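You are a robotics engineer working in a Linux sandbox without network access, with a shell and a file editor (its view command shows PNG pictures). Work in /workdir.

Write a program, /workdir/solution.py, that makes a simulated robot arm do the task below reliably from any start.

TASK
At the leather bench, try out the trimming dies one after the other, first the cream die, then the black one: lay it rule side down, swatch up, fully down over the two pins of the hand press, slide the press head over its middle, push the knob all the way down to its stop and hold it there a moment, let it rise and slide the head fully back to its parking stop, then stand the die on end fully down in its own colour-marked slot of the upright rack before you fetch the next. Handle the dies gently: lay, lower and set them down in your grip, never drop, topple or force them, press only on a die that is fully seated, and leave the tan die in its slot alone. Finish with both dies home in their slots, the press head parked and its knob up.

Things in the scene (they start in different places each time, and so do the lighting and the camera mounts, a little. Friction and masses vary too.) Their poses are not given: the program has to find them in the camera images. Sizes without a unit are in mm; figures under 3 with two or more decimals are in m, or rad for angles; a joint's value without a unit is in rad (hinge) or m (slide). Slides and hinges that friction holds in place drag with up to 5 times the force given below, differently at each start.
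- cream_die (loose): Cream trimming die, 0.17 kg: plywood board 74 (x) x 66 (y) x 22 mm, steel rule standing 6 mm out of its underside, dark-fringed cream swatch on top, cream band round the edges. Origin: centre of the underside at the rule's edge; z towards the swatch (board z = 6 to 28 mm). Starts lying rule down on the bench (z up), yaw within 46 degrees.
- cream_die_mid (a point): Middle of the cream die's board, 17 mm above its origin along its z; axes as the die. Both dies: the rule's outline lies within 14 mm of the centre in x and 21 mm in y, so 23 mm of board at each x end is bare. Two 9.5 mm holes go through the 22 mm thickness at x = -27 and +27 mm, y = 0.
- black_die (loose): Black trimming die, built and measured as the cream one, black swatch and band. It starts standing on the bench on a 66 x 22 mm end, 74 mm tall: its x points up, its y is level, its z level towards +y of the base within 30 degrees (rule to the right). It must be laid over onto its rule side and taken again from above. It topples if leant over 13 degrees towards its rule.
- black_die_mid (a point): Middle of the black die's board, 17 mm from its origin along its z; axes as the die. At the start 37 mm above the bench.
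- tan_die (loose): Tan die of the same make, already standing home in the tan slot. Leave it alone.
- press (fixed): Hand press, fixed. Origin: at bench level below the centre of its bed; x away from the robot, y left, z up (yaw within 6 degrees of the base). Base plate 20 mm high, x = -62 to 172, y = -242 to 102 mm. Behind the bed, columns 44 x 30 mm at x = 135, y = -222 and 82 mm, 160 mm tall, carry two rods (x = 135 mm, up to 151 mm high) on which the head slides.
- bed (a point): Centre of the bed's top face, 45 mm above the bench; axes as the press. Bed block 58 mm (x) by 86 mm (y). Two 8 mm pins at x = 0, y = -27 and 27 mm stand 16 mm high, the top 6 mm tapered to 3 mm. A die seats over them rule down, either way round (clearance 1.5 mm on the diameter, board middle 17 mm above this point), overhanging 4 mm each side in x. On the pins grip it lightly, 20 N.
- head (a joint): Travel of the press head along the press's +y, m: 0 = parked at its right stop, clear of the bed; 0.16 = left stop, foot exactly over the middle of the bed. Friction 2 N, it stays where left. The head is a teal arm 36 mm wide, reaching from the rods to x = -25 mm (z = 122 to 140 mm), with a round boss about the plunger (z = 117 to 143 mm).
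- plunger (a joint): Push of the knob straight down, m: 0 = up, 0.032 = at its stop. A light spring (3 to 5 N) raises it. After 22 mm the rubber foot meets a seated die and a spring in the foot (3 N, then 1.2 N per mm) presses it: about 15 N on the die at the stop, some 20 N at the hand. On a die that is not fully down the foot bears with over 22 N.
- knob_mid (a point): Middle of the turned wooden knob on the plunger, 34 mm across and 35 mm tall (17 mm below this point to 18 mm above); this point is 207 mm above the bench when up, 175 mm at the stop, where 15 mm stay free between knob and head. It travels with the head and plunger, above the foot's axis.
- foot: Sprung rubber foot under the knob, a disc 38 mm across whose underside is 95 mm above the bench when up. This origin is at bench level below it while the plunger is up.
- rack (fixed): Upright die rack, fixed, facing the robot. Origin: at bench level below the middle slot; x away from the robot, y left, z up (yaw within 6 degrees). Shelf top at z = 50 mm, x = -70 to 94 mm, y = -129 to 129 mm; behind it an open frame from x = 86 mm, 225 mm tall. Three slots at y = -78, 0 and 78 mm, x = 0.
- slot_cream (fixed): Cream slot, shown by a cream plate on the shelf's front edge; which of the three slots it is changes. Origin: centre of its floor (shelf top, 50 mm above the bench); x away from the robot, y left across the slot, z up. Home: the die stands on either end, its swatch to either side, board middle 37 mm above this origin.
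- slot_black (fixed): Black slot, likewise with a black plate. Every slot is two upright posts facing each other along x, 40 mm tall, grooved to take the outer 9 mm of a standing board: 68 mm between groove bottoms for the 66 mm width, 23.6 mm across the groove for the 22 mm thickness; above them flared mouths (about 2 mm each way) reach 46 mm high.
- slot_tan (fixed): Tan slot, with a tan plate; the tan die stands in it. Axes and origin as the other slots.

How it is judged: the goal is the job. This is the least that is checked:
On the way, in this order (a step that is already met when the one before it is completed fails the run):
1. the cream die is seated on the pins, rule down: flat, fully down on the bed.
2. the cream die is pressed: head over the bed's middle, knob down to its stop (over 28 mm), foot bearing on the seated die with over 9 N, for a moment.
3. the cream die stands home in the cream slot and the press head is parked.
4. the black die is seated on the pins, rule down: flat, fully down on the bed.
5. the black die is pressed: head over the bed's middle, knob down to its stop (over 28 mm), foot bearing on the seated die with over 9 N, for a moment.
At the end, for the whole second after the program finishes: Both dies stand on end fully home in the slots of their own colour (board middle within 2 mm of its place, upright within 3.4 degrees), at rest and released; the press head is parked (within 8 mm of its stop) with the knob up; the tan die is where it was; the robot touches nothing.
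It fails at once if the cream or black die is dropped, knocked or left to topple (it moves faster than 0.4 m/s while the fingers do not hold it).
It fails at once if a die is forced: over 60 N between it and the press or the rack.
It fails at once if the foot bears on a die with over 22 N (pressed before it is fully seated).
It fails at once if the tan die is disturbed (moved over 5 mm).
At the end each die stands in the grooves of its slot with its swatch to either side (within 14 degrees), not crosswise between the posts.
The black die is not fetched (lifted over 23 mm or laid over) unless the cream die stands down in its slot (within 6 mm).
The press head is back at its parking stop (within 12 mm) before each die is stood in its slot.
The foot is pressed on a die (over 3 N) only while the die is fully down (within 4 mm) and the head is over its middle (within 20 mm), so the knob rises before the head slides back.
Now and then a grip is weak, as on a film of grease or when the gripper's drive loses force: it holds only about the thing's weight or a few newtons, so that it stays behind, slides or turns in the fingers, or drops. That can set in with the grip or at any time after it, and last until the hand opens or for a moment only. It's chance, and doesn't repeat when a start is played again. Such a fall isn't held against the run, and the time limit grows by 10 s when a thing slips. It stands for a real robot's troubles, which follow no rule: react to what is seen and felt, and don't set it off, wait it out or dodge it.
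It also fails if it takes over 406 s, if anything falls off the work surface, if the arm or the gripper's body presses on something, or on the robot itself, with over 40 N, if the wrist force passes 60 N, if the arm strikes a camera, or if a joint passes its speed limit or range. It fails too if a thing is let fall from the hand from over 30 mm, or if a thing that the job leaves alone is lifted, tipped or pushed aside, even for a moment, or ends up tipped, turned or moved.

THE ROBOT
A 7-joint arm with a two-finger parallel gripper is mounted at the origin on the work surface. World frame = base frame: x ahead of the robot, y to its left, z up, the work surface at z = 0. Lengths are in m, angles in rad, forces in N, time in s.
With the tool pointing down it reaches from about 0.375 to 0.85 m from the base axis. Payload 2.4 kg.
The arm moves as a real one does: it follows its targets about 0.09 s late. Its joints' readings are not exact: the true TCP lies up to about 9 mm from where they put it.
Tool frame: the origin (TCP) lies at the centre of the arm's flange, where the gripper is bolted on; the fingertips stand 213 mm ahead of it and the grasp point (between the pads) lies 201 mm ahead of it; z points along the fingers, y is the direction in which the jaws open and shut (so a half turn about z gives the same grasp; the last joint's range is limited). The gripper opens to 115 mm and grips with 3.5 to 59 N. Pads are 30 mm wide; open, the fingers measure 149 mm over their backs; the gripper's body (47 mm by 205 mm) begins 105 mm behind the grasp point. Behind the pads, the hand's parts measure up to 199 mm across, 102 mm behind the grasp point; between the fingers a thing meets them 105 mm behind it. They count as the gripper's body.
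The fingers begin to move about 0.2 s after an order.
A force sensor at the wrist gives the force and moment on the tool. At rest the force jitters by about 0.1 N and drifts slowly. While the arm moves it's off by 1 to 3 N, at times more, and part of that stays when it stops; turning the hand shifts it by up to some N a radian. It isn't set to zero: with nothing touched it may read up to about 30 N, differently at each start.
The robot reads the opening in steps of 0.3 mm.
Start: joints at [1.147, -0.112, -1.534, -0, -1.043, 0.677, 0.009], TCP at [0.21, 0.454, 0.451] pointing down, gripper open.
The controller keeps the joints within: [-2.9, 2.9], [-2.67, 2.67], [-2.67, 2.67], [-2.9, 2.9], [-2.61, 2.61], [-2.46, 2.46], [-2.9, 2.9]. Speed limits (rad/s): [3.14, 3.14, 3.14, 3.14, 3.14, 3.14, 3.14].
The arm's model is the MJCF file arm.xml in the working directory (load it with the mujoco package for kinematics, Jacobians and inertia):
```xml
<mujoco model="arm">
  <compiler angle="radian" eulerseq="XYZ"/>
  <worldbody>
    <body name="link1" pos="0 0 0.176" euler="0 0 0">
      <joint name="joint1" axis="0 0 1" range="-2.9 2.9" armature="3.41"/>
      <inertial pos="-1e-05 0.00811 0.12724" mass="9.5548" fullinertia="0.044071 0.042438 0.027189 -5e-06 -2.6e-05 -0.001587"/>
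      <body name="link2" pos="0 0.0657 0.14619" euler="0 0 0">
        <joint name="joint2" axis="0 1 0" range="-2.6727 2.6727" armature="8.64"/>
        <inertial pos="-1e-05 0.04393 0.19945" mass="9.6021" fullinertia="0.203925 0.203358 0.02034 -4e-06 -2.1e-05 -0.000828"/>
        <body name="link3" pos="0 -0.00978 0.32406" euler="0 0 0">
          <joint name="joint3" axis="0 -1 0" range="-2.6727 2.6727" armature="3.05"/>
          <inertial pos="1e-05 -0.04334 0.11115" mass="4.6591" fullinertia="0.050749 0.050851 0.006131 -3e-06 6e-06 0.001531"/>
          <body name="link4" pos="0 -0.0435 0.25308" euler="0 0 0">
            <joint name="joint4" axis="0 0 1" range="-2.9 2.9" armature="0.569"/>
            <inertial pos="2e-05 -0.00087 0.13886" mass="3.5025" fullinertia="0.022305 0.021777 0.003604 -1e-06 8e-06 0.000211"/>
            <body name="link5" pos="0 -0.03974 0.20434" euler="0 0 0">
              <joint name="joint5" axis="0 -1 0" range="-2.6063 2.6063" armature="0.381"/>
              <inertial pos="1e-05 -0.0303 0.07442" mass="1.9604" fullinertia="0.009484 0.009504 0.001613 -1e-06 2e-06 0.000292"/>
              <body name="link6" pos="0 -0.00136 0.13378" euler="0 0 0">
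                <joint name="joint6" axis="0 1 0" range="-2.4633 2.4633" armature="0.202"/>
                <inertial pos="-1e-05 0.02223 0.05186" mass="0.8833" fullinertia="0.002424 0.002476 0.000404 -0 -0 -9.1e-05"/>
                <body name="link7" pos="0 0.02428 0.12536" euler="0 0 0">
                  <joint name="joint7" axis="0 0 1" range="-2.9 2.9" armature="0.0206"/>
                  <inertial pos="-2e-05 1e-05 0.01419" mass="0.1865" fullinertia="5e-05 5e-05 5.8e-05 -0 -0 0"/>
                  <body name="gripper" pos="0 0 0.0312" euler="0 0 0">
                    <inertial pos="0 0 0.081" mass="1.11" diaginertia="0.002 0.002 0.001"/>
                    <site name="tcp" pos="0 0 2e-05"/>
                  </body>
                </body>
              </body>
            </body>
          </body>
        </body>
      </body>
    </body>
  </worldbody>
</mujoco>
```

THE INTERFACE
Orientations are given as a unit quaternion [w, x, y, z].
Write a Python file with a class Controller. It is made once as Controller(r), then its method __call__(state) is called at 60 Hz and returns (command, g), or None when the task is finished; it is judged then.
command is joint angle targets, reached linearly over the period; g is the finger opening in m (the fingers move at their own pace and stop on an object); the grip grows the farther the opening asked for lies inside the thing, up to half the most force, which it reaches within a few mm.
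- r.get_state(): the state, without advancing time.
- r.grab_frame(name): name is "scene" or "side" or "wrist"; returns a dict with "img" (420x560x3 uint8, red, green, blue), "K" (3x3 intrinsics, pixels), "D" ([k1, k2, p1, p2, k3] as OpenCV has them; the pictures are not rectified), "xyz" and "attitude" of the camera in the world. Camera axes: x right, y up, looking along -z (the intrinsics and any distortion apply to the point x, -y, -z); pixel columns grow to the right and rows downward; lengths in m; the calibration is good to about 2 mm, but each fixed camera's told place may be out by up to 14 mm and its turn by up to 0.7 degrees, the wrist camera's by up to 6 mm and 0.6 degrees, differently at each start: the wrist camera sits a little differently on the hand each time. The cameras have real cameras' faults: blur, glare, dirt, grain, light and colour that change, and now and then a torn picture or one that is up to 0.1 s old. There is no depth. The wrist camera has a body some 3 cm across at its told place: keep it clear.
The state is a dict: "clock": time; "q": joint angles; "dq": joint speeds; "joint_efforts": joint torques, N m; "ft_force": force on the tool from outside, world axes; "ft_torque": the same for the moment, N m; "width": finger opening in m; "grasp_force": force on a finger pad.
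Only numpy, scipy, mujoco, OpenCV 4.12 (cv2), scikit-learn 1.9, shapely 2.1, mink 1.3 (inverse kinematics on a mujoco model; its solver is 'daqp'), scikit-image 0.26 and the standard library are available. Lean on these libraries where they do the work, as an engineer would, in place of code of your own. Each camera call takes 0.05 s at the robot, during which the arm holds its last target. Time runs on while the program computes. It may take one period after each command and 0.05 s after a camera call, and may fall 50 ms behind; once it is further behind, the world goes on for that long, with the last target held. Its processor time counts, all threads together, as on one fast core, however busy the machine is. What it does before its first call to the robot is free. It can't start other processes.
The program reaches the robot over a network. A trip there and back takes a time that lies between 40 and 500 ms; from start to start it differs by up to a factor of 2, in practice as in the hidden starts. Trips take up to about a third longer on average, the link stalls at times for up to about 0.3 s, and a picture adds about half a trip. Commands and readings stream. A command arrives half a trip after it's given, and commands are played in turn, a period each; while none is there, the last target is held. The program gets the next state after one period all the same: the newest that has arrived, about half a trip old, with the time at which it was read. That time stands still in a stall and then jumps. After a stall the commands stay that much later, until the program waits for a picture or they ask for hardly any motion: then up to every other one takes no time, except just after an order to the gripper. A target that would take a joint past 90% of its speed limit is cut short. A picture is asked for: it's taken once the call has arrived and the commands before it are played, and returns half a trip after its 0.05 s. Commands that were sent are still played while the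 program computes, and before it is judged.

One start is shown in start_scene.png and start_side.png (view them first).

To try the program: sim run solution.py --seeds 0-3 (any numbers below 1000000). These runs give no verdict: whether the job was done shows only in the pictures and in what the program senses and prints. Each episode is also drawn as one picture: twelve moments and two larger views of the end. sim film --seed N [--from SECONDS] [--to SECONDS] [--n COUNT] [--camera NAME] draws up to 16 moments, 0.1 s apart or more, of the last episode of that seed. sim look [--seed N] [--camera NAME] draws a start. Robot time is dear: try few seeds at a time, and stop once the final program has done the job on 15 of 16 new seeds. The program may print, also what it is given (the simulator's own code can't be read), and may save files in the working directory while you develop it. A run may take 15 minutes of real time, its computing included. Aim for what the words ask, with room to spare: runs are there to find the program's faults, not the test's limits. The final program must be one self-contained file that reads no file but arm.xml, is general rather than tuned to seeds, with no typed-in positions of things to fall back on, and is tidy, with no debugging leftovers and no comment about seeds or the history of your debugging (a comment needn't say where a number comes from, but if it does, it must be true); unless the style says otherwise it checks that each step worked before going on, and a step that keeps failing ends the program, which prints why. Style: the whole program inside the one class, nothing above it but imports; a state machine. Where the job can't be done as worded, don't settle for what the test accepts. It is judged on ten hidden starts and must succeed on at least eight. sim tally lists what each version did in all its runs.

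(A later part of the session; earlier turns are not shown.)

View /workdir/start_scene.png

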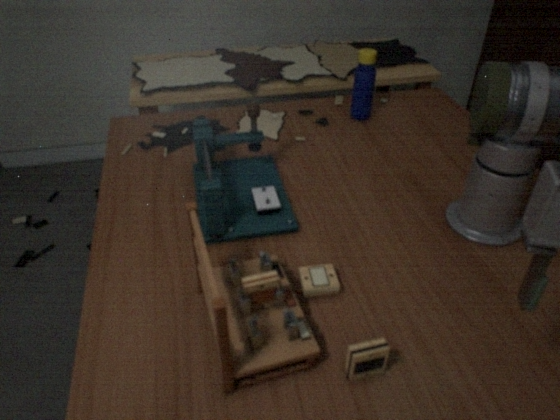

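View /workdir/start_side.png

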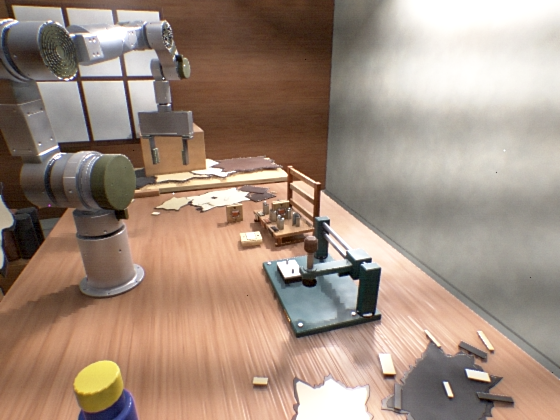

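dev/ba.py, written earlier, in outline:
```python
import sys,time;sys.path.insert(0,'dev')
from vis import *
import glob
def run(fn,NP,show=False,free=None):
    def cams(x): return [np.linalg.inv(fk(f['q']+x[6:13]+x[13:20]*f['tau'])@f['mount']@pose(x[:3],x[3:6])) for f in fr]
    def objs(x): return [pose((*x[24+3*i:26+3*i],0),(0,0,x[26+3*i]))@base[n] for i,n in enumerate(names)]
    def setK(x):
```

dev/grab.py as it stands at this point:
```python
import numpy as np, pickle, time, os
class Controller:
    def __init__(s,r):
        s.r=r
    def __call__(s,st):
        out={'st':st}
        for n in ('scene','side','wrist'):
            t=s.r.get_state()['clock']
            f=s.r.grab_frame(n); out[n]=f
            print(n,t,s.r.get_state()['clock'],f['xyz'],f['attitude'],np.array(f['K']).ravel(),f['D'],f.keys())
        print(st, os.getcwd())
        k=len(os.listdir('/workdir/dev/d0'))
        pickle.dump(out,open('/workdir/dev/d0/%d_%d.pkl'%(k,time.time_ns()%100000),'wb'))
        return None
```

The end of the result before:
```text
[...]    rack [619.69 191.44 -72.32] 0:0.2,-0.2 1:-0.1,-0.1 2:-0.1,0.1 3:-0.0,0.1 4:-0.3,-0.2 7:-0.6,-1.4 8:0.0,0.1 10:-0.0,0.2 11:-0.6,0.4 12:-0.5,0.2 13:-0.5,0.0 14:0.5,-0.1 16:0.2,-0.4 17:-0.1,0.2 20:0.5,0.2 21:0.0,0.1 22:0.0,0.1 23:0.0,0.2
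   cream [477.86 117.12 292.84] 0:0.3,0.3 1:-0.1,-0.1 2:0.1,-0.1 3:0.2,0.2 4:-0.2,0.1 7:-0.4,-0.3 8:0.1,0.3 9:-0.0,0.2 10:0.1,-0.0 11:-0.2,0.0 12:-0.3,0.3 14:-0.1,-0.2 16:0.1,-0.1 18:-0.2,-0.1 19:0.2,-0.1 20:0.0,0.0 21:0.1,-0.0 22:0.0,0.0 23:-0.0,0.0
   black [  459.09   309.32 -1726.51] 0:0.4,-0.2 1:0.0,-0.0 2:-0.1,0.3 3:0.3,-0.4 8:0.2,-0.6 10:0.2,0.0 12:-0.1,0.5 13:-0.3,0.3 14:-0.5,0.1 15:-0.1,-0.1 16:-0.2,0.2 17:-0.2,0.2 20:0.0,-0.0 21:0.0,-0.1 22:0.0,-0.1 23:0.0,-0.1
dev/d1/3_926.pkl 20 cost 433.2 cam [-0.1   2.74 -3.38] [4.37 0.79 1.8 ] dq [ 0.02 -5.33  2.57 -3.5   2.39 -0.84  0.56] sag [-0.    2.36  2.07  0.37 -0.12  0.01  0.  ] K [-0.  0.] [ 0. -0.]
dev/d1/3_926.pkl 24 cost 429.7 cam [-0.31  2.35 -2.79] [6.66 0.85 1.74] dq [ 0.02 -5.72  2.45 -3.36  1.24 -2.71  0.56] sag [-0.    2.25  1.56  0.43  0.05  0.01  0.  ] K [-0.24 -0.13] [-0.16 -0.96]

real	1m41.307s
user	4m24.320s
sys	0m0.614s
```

```bash
cd /workdir; export OMP_NUM_THREADS=1 OPENBLAS_NUM_THREADS=1; cat > dev/dims.py <<'E'
import sys;sys.path.insert(0,'dev')
from ba import *
from collections import defaultdict
G=defaultdict(list)
def pads(w):
    rows=[]
    for s in(-1,1):
        for tag,(a,b,inw,n) in enumerate([((-15,1,213),(-15,8,213),(0,0,-1),1),((-15,0,198),(-15,0,211),(0,1,0),1),((15,0,158),(15,0,210),(0,1,0),4),((15,1,153),(15,8,153),(0,0,1),1)]):
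            a,b=[np.array([p[0],s*(p[1]+w*500),p[2]])/1e3 for p in(a,b)]
            for i in range(n):rows.append(np.r_[a+(b-a)*i/n,a+(b-a)*(i+1)/n,0,0,-1,inw[0],s*inw[1],inw[2],ANY,tag*10+s])
    return np.array(rows)
for fn in sorted(glob.glob('dev/d1/*.pkl')):
    fr,Cs,Os,obs,x,mod=run(fn,20)
    for i,j,o in obs:
        f=fr[i];C=Cs[i]@Os[j];E,p,n,w=o;r=res(f,C,o);M=(E[:,:3]+E[:,3:6])/2
        J=[((proj(f,ap(C,M+1e-3*D))-proj(f,ap(C,M)))*n).sum(1) for D in(E[:,9:12],E[:,6:9])]
        for k in range(len(E)):
            e=E[k]
            key=(list(mod)[j],int(e[13]),tuple(e[6:9].round().astype(int).tolist()),tuple(e[9:12].round().astype(int).tolist()) if e[13]!=4 else 0)
            G[key].append((r[k],J[0][k],J[1][k],w[k]))
    P=defaultdict(list)
    for f in fr:
        C=np.linalg.inv(f['mount']@pose(x[:3],x[3:6]));o=measure(f,C,pads(f['st']['width']),3,False)
        for e,r,w in zip(o[0],res(f,C,o),o[3]):P[int(e[13])].append(r)
    print('pads',{k:(round(float(np.median(v)),2),round(float(np.std(v)),2)) for k,v in P.items()})
for k,v in sorted(G.items()):
    v=np.array(v);s=least_squares(lambda y:np.r_[(v[:,0]+v[:,1:3]@y)*v[:,3],y[1]],[0,0],loss='cauchy',f_scale=.4)
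    if len(v)>40:print(k,len(v),'inward,up',s.x,'w',v[:,3].mean().round(2),'mad',np.median(abs(v[:,0]+v[:,1:3]@s.x)).round(2))
E
python dev/dims.py
```

```text
dev/d1/0.pkl 20 cost 472.7 cam [-2.87 -3.2   1.62] [3.38 7.15 1.74] dq [ 0.02 -8.2   2.41 -3.56  4.   -0.37 -0.49] sag [-0.    1.78 -1.7   0.3  -0.35  0.01  0.  ] K [-0. -0.] [-0. -0.]
pads {-1: (-1.86, 0.49), 9: (1.08, 1.3), 19: (-0.24, 0.71), 29: (1.24, 1.15), 1: (-1.74, 0.37), 11: (0.09, 1.17), 21: (-0.41, 0.58), 31: (1.12, 1.26)}
dev/d1/1_849.pkl 20 cost 455.7 cam [-1.63  4.5  -0.52] [ 0.51 -0.1  -5.68] dq [ 0.02 -3.01  3.22 -3.49  1.19 -1.76 -2.69] sag [ 0.    3.28  4.06  0.37 -0.14  0.   -0.  ] K [-0.  0.] [-0. -0.]
pads {-1: (-1.4, 0.34), 9: (1.0, 1.43), 19: (-0.43, 0.63), 29: (0.96, 0.61), 1: (-1.52, 0.73), 11: (0.09, 1.55), 21: (-0.8, 0.54), 31: (1.06, 0.5)}
dev/d1/2_34.pkl 20 cost 448.5 cam [-2.12 -0.97  4.97] [4.61 2.43 0.23] dq [ 0.02 -4.52  2.78 -3.35  0.68 -2.41 -0.46] sag [-0.    2.82  2.93  0.32 -0.13 -0.   -0.  ] K [-0.  0.] [ 0. -0.]
pads {-1: (-1.3, 0.76), 9: (0.68, 1.3), 19: (-0.73, 0.79), 29: (1.02, 0.52), 1: (-1.82, 0.8), 11: (0.18, 1.22), 21: (-0.35, 0.49), 31: (1.41, 0.87)}
dev/d1/3_926.pkl 20 cost 433.2 cam [-0.1   2.74 -3.38] [4.37 0.79 1.8 ] dq [ 0.02 -5.33  2.57 -3.5   2.39 -0.84  0.56] sag [-0.    2.36  2.07  0.37 -0.12  0.01  0.  ] K [-0.  0.] [ 0. -0.]
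pads {-1: (-1.32, 0.36), 9: (1.09, 1.69), 19: (-0.83, 0.44), 29: (0.63, 0.3), 1: (-1.81, 0.35), 11: (0.97, 1.64), 21: (-0.43, 0.63), 31: (1.25, 0.44)}
('black', 1, (0, 0, -1), (-1, 0, 0)) 113 inward,up [0.32 0.07] w 0.9 mad 0.19
('black', 1, (0, 0, -1), (0, -1, 0)) 149 inward,up [-0.03 -0.17] w 0.61 mad 0.23
('black', 1, (0, 0, -1), (0, 1, 0)) 105 inward,up [ 0.05 -0.06] w 0.65 mad 0.11
('black', 1, (0, 0, -1), (1, 0, 0)) 144 inward,up [-0.34 -0.21] w 0.7 mad 0.41
('black', 1, (0, 1, 0), (-1, 0, 0)) 43 inward,up [-0.68  0.18] w 0.86 mad 0.16
('black', 1, (0, 1, 0), (0, 0, -1)) 105 inward,up [ 0.21 -0.09] w 0.7 mad 0.22
('black', 1, (0, 1, 0), (0, 0, 1)) 129 inward,up [0.07 0.1 ] w 0.58 mad 0.14
('black', 1, (0, 1, 0), (1, 0, 0)) 49 inward,up [-0.89  0.03] w 0.66 mad 0.3
('black', 1, (1, 0, 0), (0, -1, 0)) 109 inward,up [0.1  0.17] w 0.86 mad 0.23
('black', 1, (1, 0, 0), (0, 0, -1)) 221 inward,up [0.14 0.07] w 0.77 mad 0.16
('black', 1, (1, 0, 0), (0, 0, 1)) 232 inward,up [-0.15 -0.11] w 0.9 mad 0.16
('black', 1, (1, 0, 0), (0, 1, 0)) 77 inward,up [-0.32 -0.27] w 0.8 mad 0.23
('black', 2, (0, 1, 0), (0, 0, -1)) 117 inward,up [-0.9  0.1] w 0.7 mad 0.18
('black', 2, (0, 1, 0), (0, 0, 1)) 118 inward,up [ 0.18 -0.12] w 0.75 mad 0.1
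('black', 2, (1, 0, 0), (0, 0, -1)) 223 inward,up [-0.78  0.5 ] w 0.89 mad 0.21
('black', 2, (1, 0, 0), (0, 0, 1)) 222 inward,up [-0.04  0.38] w 0.89 mad 0.12
('black', 4, (0, 0, 1), 0) 84 inward,up [ 0.37 -0.47] w 0.39 mad 0.28
('cream', 1, (0, -1, 0), (-1, 0, 0)) 66 inward,up [-0.33 -0.36] w 0.47 mad 0.25
('cream', 1, (0, -1, 0), (0, 0, -1)) 146 inward,up [-0.06  0.13] w 0.9 mad 0.12
('cream', 1, (0, -1, 0), (0, 0, 1)) 156 inward,up [ 0.37 -0.2 ] w 0.75 mad 0.12
('cream', 1, (0, -1, 0), (1, 0, 0)) 44 inward,up [-0.06 -1.11] w 0.5 mad 0.45
('cream', 1, (0, 0, 1), (-1, 0, 0)) 314 inward,up [0.05 0.09] w 0.85 mad 0.15
('cream', 1, (0, 0, 1), (0, -1, 0)) 257 inward,up [-0.13  0.03] w 0.88 mad 0.13
('cream', 1, (0, 0, 1), (0, 1, 0)) 301 inward,up [-0.19  0.07] w 0.92 mad 0.12
('cream', 1, (0, 0, 1), (1, 0, 0)) 243 inward,up [-0.06 -0.31] w 0.83 mad 0.1
('cream', 1, (1, 0, 0), (0, 0, -1)) 51 inward,up [-0.29 -0.05] w 0.81 mad 0.13
('cream', 1, (1, 0, 0), (0, 0, 1)) 50 inward,up [1.68 0.27] w 0.69 mad 0.45
('cream', 2, (0, -1, 0), (0, 0, -1)) 149 inward,up [ 2.11 -2.03] w 0.8 mad 0.49
('cream', 2, (0, -1, 0), (0, 0, 1)) 153 inward,up [1.3 0.8] w 0.68 mad 0.24
('cream', 2, (1, 0, 0), (0, 0, -1)) 50 inward,up [ 7.36 -5.52] w 0.8 mad 0.7
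('cream', 2, (1, 0, 0), (0, 0, 1)) 52 inward,up [-0.15 -0.05] w 0.77 mad 0.28
('cream', 3, (0, 0, 1), (-1, 0, 0)) 238 inward,up [-0.99  0.32] w 0.87 mad 0.1
('cream', 3, (0, 0, 1), (0, -1, 0)) 103 inward,up [-0.29  0.43] w 0.89 mad 0.07
('cream', 3, (0, 0, 1), (0, 1, 0)) 120 inward,up [-0.47  0.15] w 0.94 mad 0.1
('cream', 3, (0, 0, 1), (1, 0, 0)) 217 inward,up [-0.88  0.32] w 0.87 mad 0.11
('cream', 4, (0, 0, 1), 0) 927 inward,up [0.26 0.02] w 0.5 mad 0.13
('press', 1, (0, 0, 1), (-1, 0, 0)) 334 inward,up [0.6  0.28] w 0.9 mad 0.16
('press', 1, (0, 0, 1), (0, -1, 0)) 184 inward,up [0.54 0.68] w 0.95 mad 0.16
('press', 1, (0, 0, 1), (0, 1, 0)) 234 inward,up [0.47 0.36] w 0.86 mad 0.15
('press', 1, (0, 0, 1), (1, 0, 0)) 318 inward,up [0.26 0.06] w 0.94 mad 0.11
('press', 2, (0, 0, 1), (-1, 0, 0)) 429 inward,up [ 0.14 -0.96] w 0.74 mad 0.37
('press', 2, (0, 0, 1), (0, -1, 0)) 493 inward,up [ 0.26 -1.81] w 0.85 mad 0.21
('press', 2, (0, 0, 1), (0, 1, 0)) 186 inward,up [ 0.07 -0.45] w 0.53 mad 0.62
('press', 2, (0, 0, 1), (1, 0, 0)) 470 inward,up [-0.31 -2.97] w 0.92 mad 0.13
('rack', 1, (0, 0, 1), (-1, 0, 0)) 776 inward,up [-0.79  1.74] w 0.66 mad 0.33
('rack', 1, (0, 0, 1), (0, -1, 0)) 381 inward,up [-0.27  2.04] w 0.77 mad 0.27
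('rack', 1, (0, 0, 1), (0, 1, 0)) 383 inward,up [-0.52  0.77] w 0.8 mad 0.24
('rack', 1, (0, 0, 1), (1, 0, 0)) 776 inward,up [-0.21  0.55] w 0.75 mad 0.29
('rack', 2, (0, 0, 1), (0, -1, 0)) 258 inward,up [ 0.14 -0.17] w 0.86 mad 0.17
('rack', 2, (0, 0, 1), (0, 1, 0)) 398 inward,up [ 0.27 -0.33] w 0.91 mad 0.18
('rack', 2, (0, 0, 1), (1, 0, 0)) 632 inward,up [-0.28  0.15] w 0.93 mad 0.19
```

```bash
cd /workdir; cat > solution.py <<'E'
import itertools
from collections import Counter, deque
from types import SimpleNamespace

import cv2
import mink
import mujoco
import numpy as np
from scipy.interpolate import CubicSpline
from scipy.ndimage import gaussian_filter1d
from scipy.optimize import least_squares
from scipy.spatial.transform import Rotation


class Controller:
    """Tries out the cream and the black trimming die in the hand press and racks them.

    A state machine: each state is a generator method that yields once per control period and
    returns the name of the next state. Things are located by fitting edge models to wrist
    pictures, and the same fit calibrates the camera mount and the joint readings.

    Poses are 4x4 matrices in metres; model dimensions are written in millimetres. The hand's
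    frame lies at the grasp point and a die's frame at the middle of its board.
    """

    RATE = 60
    GRASP_POINT = 0.201
    MAX_OPENING = 0.115
    UP = np.array([0.0, 0.0, 1.0])
    DIE_HALF = np.array([0.037, 0.033, 0.011])
    SLOT_Y = (-0.078, 0.0, 0.078)
    HEAD_TRAVEL = 0.16
    KNOB_MID, KNOB_TOP, KNOB_STROKE = 0.207, 0.225, 0.032
    GRIP_FORCE, PIN_GRIP_FORCE = 28.0, 20.0
    MAX_SETBACKS = 5
    GOOD_FIT = 0.42
    STEP, DARK, LINE = range(3)  # edge kinds: any step, dark on the inner side, thin dark line

    class Setback(Exception):
        """A step did not work; the machine goes on in state `then` (None: give up)."""

        def __init__(self, why, then=None):
            super().__init__(why)
            self.then = then

    def __init__(self, r):
        cv2.setNumThreads(1)
        self.robot = r
        self.model = mujoco.MjModel.from_xml_path("arm.xml")
        self.data = mujoco.MjData(self.model)
        self.config = mink.Configuration(self.model)
        self.reach_task = mink.FrameTask("tcp", "site", position_cost=1.0, orientation_cost=0.5)
        self.posture_task = mink.PostureTask(self.model, 1e-3 * np.array([0, 1, 1, 1, 1, 1, 0]))
        self.posture_task.set_target(np.array([0, 0.1, -1.45, 0, -1.0, 0.6, 0]))
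        self.limits = [mink.ConfigurationLimit(self.model, min_distance_from_limits=0.08)]
        self.edges = {"press": self.press_edges(), "rack": self.rack_edges()}
        self.edges.update({name: self.die_edges(name) for name in ("cream", "black", "tan")})

        self.calibration = np.zeros(13)  # camera shift, camera turn, joint offsets
        self.things = {}                 # name -> pose
        self.slots = {}                  # colour -> y of its slot in the rack
        self.head = 0.0
        self.to_do = ["cream", "black"]
        self.pressed = set()
        self.grip = None                 # pose of the held die in the hand
        self.grip_width = None
        self.task = None                 # what the die is being fetched for
        self.setbacks = Counter()

        self.state = self.q = self.target = None
        self.opening = self.MAX_OPENING
        self.forces = deque(maxlen=4)
        self.stale = self.empty = 0
        self.machine = self.run()

    def __call__(self, state):
        self.stale = self.stale + 1 if self.state and state["clock"] == self.state["clock"] else 0
        self.state = state
        self.forces.append(np.array(state["ft_force"]))
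        try:
            next(self.machine)
        except StopIteration:
            return None
        return self.q, self.opening

    # ------------------------------------------------------------------ states

    def run(self):
        self.q = np.array(self.state["q"])
        self.target = self.hand()
        name = "survey"
        while name != "done":
            try:
                name = yield from getattr(self, name)()
            except self.Setback as setback:
                self.say(f"{name}: {setback}")
                self.setbacks[name, self.die] += 1
                if setback.then is None or self.setbacks[name, self.die] >= self.MAX_SETBACKS:
                    self.say(f"Giving up, as step '{name}' does not work: {setback}")
                    return
                name = setback.then
        self.say("Both dies are tried out and home, and the press is parked.")

    def survey(self):
        """Sweep the bench from above and find the press, the rack and the two dies."""
        views = []
        for bearing in (0.75, 0.4, 0.05, -0.3):
            place = [0.5 * np.cos(bearing) + 0.02 * abs(bearing), 0.5 * np.sin(bearing), 0.27]
            yield from self.move(self.hand_pose(place))
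            views.append((yield from self.picture()))
        self.things.clear()
        standing = self.pose((0, 0, 0.037), (0, -np.pi / 2, 0))
        for name, rest, height, yaws in (
                ("press", np.eye(4), 0.045, range(-8, 9, 2)),
                ("rack", np.eye(4), 0.051, range(-8, 9, 2)),
                ("cream", self.pose((0, 0, 0.017)), 0.028, range(-54, 55, 6)),
                ("black", standing, 0.074, range(-126, -53, 6))):
            found = [self.fit(name, [view], guess, (8, 8, 5, 0.5, 0.5, 5))
                     for view in views for guess in self.detect(name, view, rest, height, yaws)
                     if name in ("press", "rack") or self.on_open_bench(guess)]
            pose, score = max(found, key=lambda f: f[1], default=(None, 0))
            if score < self.GOOD_FIT:
                raise self.Setback(f"cannot find the {name}", "survey")
            yaw = Rotation.from_matrix(pose[:3, :3] @ rest[:3, :3].T).as_rotvec()[2]
            self.things[name] = self.pose((*pose[:2, 3], 0), (0, 0, yaw)) @ rest
        self.views = views
        self.adjust(views, (9, 6, 4))
        return "calibrate"

    def calibrate(self):
        """Look from the attitudes the work needs, then fit the camera, the joints and the things."""
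        press, rack, quarter = self.things["press"], self.things["rack"], np.pi / 2
        views = []
        for frame, place, yaw, tilt in (
                (press, (0, 0.01, 0.13), -quarter, 0),
                (press, (-0.01, 0.01, 0.14), -quarter, -0.7),
                (press, (-0.01, 0, 0.13), quarter, 0),
                (rack, (-0.12, -0.078, 0.17), 0, 0),
                (rack, (-0.04, 0, 0.17), 0, 0),
                (rack, (-0.12, 0.078, 0.17), 0, 0),
                (rack, (-0.17, 0, 0.15), quarter, -0.6)):
            yield from self.travel(frame @ self.hand_pose(place, yaw, tilt))
            views.append((yield from self.picture()))
        scores = self.adjust(self.views + views, (7, 5, 3, 2))
        if min(scores.values()) < self.GOOD_FIT:
            raise self.Setback(f"the pictures do not agree ({scores})", "survey")
        self.read_slots(self.views + views)
        return "decide"

    def decide(self):
        """Choose the next step from where the current die is and whether it has been pressed."""
        yield
        if not self.to_do:
            return "finish"
        die = self.things[self.die]
        axis, sign = self.upward_axis(die)
        if self.die not in self.pressed:
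            if self.is_at(die, self.seat_pose(die)):
                return "slide_head_in"
            self.task = "seat" if (axis, sign) == (2, 1) else "turn"
        elif self.is_at(die, self.home_pose(die)):
            self.say(f"The {self.die} die is home.")
            self.to_do.pop(0)
            return "decide"
        else:
            self.task = "stow" if axis == 0 else "turn"
        return "fetch"

    def fetch(self):
        """Take a close look at the die, grip it and lift it clear."""
        grasp, opening, self.task = self.plan_grasp()
        self.opening = opening
        yield from self.travel(self.backed_off(self.things[self.die] @ grasp))
        yield from self.confirm_die((3, 3, 1, 0.7, 0.7, 3))
        die = self.things[self.die]
        goal = die @ grasp
        yield from self.move(self.backed_off(goal, 0.035), speed=0.1)
        yield from self.move(goal, speed=0.04, limit=12)
        on_pins = self.task == "seat" or self.is_at(die, self.seat_pose(die))
        width = 2 * self.DIE_HALF @ abs(grasp[:3, 1])
        yield from self.close(width, self.PIN_GRIP_FORCE if on_pins else self.GRIP_FORCE)
        self.grip = np.linalg.inv(self.hand()) @ die
        self.grip[1, 3] = 0
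        yield from self.lift(0.06 if self.is_between_posts(die) else 0.025)
        shift, turn = yield from self.check_grip()
        if shift > 0.004 or turn > 0.09:
            raise self.Setback("the die slipped in the fingers", "set_down")
        return self.task

    def turn(self):
        """Lay a standing die over, or stand a lying one on end, on a free part of the bench."""
        yield from self.put_on_bench([self.turned_up(np.linalg.inv(self.grip))])
        return "decide"

    def set_down(self):
        """Put the die on the bench whichever way up is easiest, to take a fresh grip."""
        ups = [s * np.eye(3)[k] for k in range(3) for s in (1, -1)]
        ups.sort(key=lambda up: (self.grip[:3, :3] @ up)[2])
        yield from self.put_on_bench([up for up in ups[:2] if (self.grip[:3, :3] @ up)[2] < -0.3])
        return "decide"

    def seat(self):
        """Lower the die over the pins until it is flat on the bed."""
        yield from self.insert(self.seat_pose, entry=0.010)
        return "decide"

    def stow(self):
        """Lower the die into the grooves of its slot until it stands on the shelf."""
        yield from self.insert(self.home_pose, entry=0.046)
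        return "decide"

    def slide_head_in(self):
        yield from self.slide_head(self.HEAD_TRAVEL, "slide_head_in")
        return "press_knob"

    def press_knob(self):
        """Push the knob to its stop with the closed fingertips, hold it and let it rise."""
        touch = self.knob_pose(self.KNOB_TOP + 0.012)
        above = self.raised(touch, 0.008)
        yield from self.move(above, speed=0.08)
        self.opening = 0.0
        yield from self.wait(0.8)
        zero = yield from self.tare()
        early = yield from self.feel(-self.UP, 0.008 + 0.019, 0.012, 12, zero)
        stopped = not early and (yield from self.feel(-self.UP, 0.020, 0.005, 29, zero))
        if stopped:
            yield from self.hold_force(-self.UP, 28, 1.5, zero)
        stroke = touch[2, 3] - self.hand()[2, 3]
        self.say(f"Knob pushed {stroke * 1e3:.1f} mm with {(self.force() - zero)[2]:.0f} N.")
        yield from self.move(above, speed=0.025, limit=np.inf)
        if early:
            raise self.Setback("the foot met the die too early", "park_head")
        if not stopped or stroke < self.KNOB_STROKE - 0.003:
            raise self.Setback("the knob did not reach its stop", "slide_head_in")
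        self.pressed.add(self.die)
        return "park_head"

    def park_head(self):
        yield from self.slide_head(0.0, "park_head")
        return "decide" if self.die in self.pressed else "search"

    def search(self):
        """Let go, and look for a die that is not where it should be."""
        last = self.things.pop(self.die)
        if self.grip is not None:
            last, self.grip = self.hand() @ self.grip, None
        self.opening = min(self.MAX_OPENING, max(self.opening, self.state["width"] + 0.02))
        yield from self.wait(0.7)
        yield from self.move(self.raised(self.target, 0.05), speed=0.06, limit=np.inf)
        self.opening = self.MAX_OPENING
        self.things[self.die] = yield from self.find_lost_die(last)
        return "decide"

    def finish(self):
        yield from self.move(self.raised(self.target, 0.05))
        yield from self.wait(0.3)
        return "done"

    def say(self, text):
        print(f"[{self.state['clock']:5.1f} s] {text}")

    @property
    def die(self):
        return self.to_do[0] if self.to_do else None

    # ------------------------------------------------------------------ handling

    def close(self, width, force):
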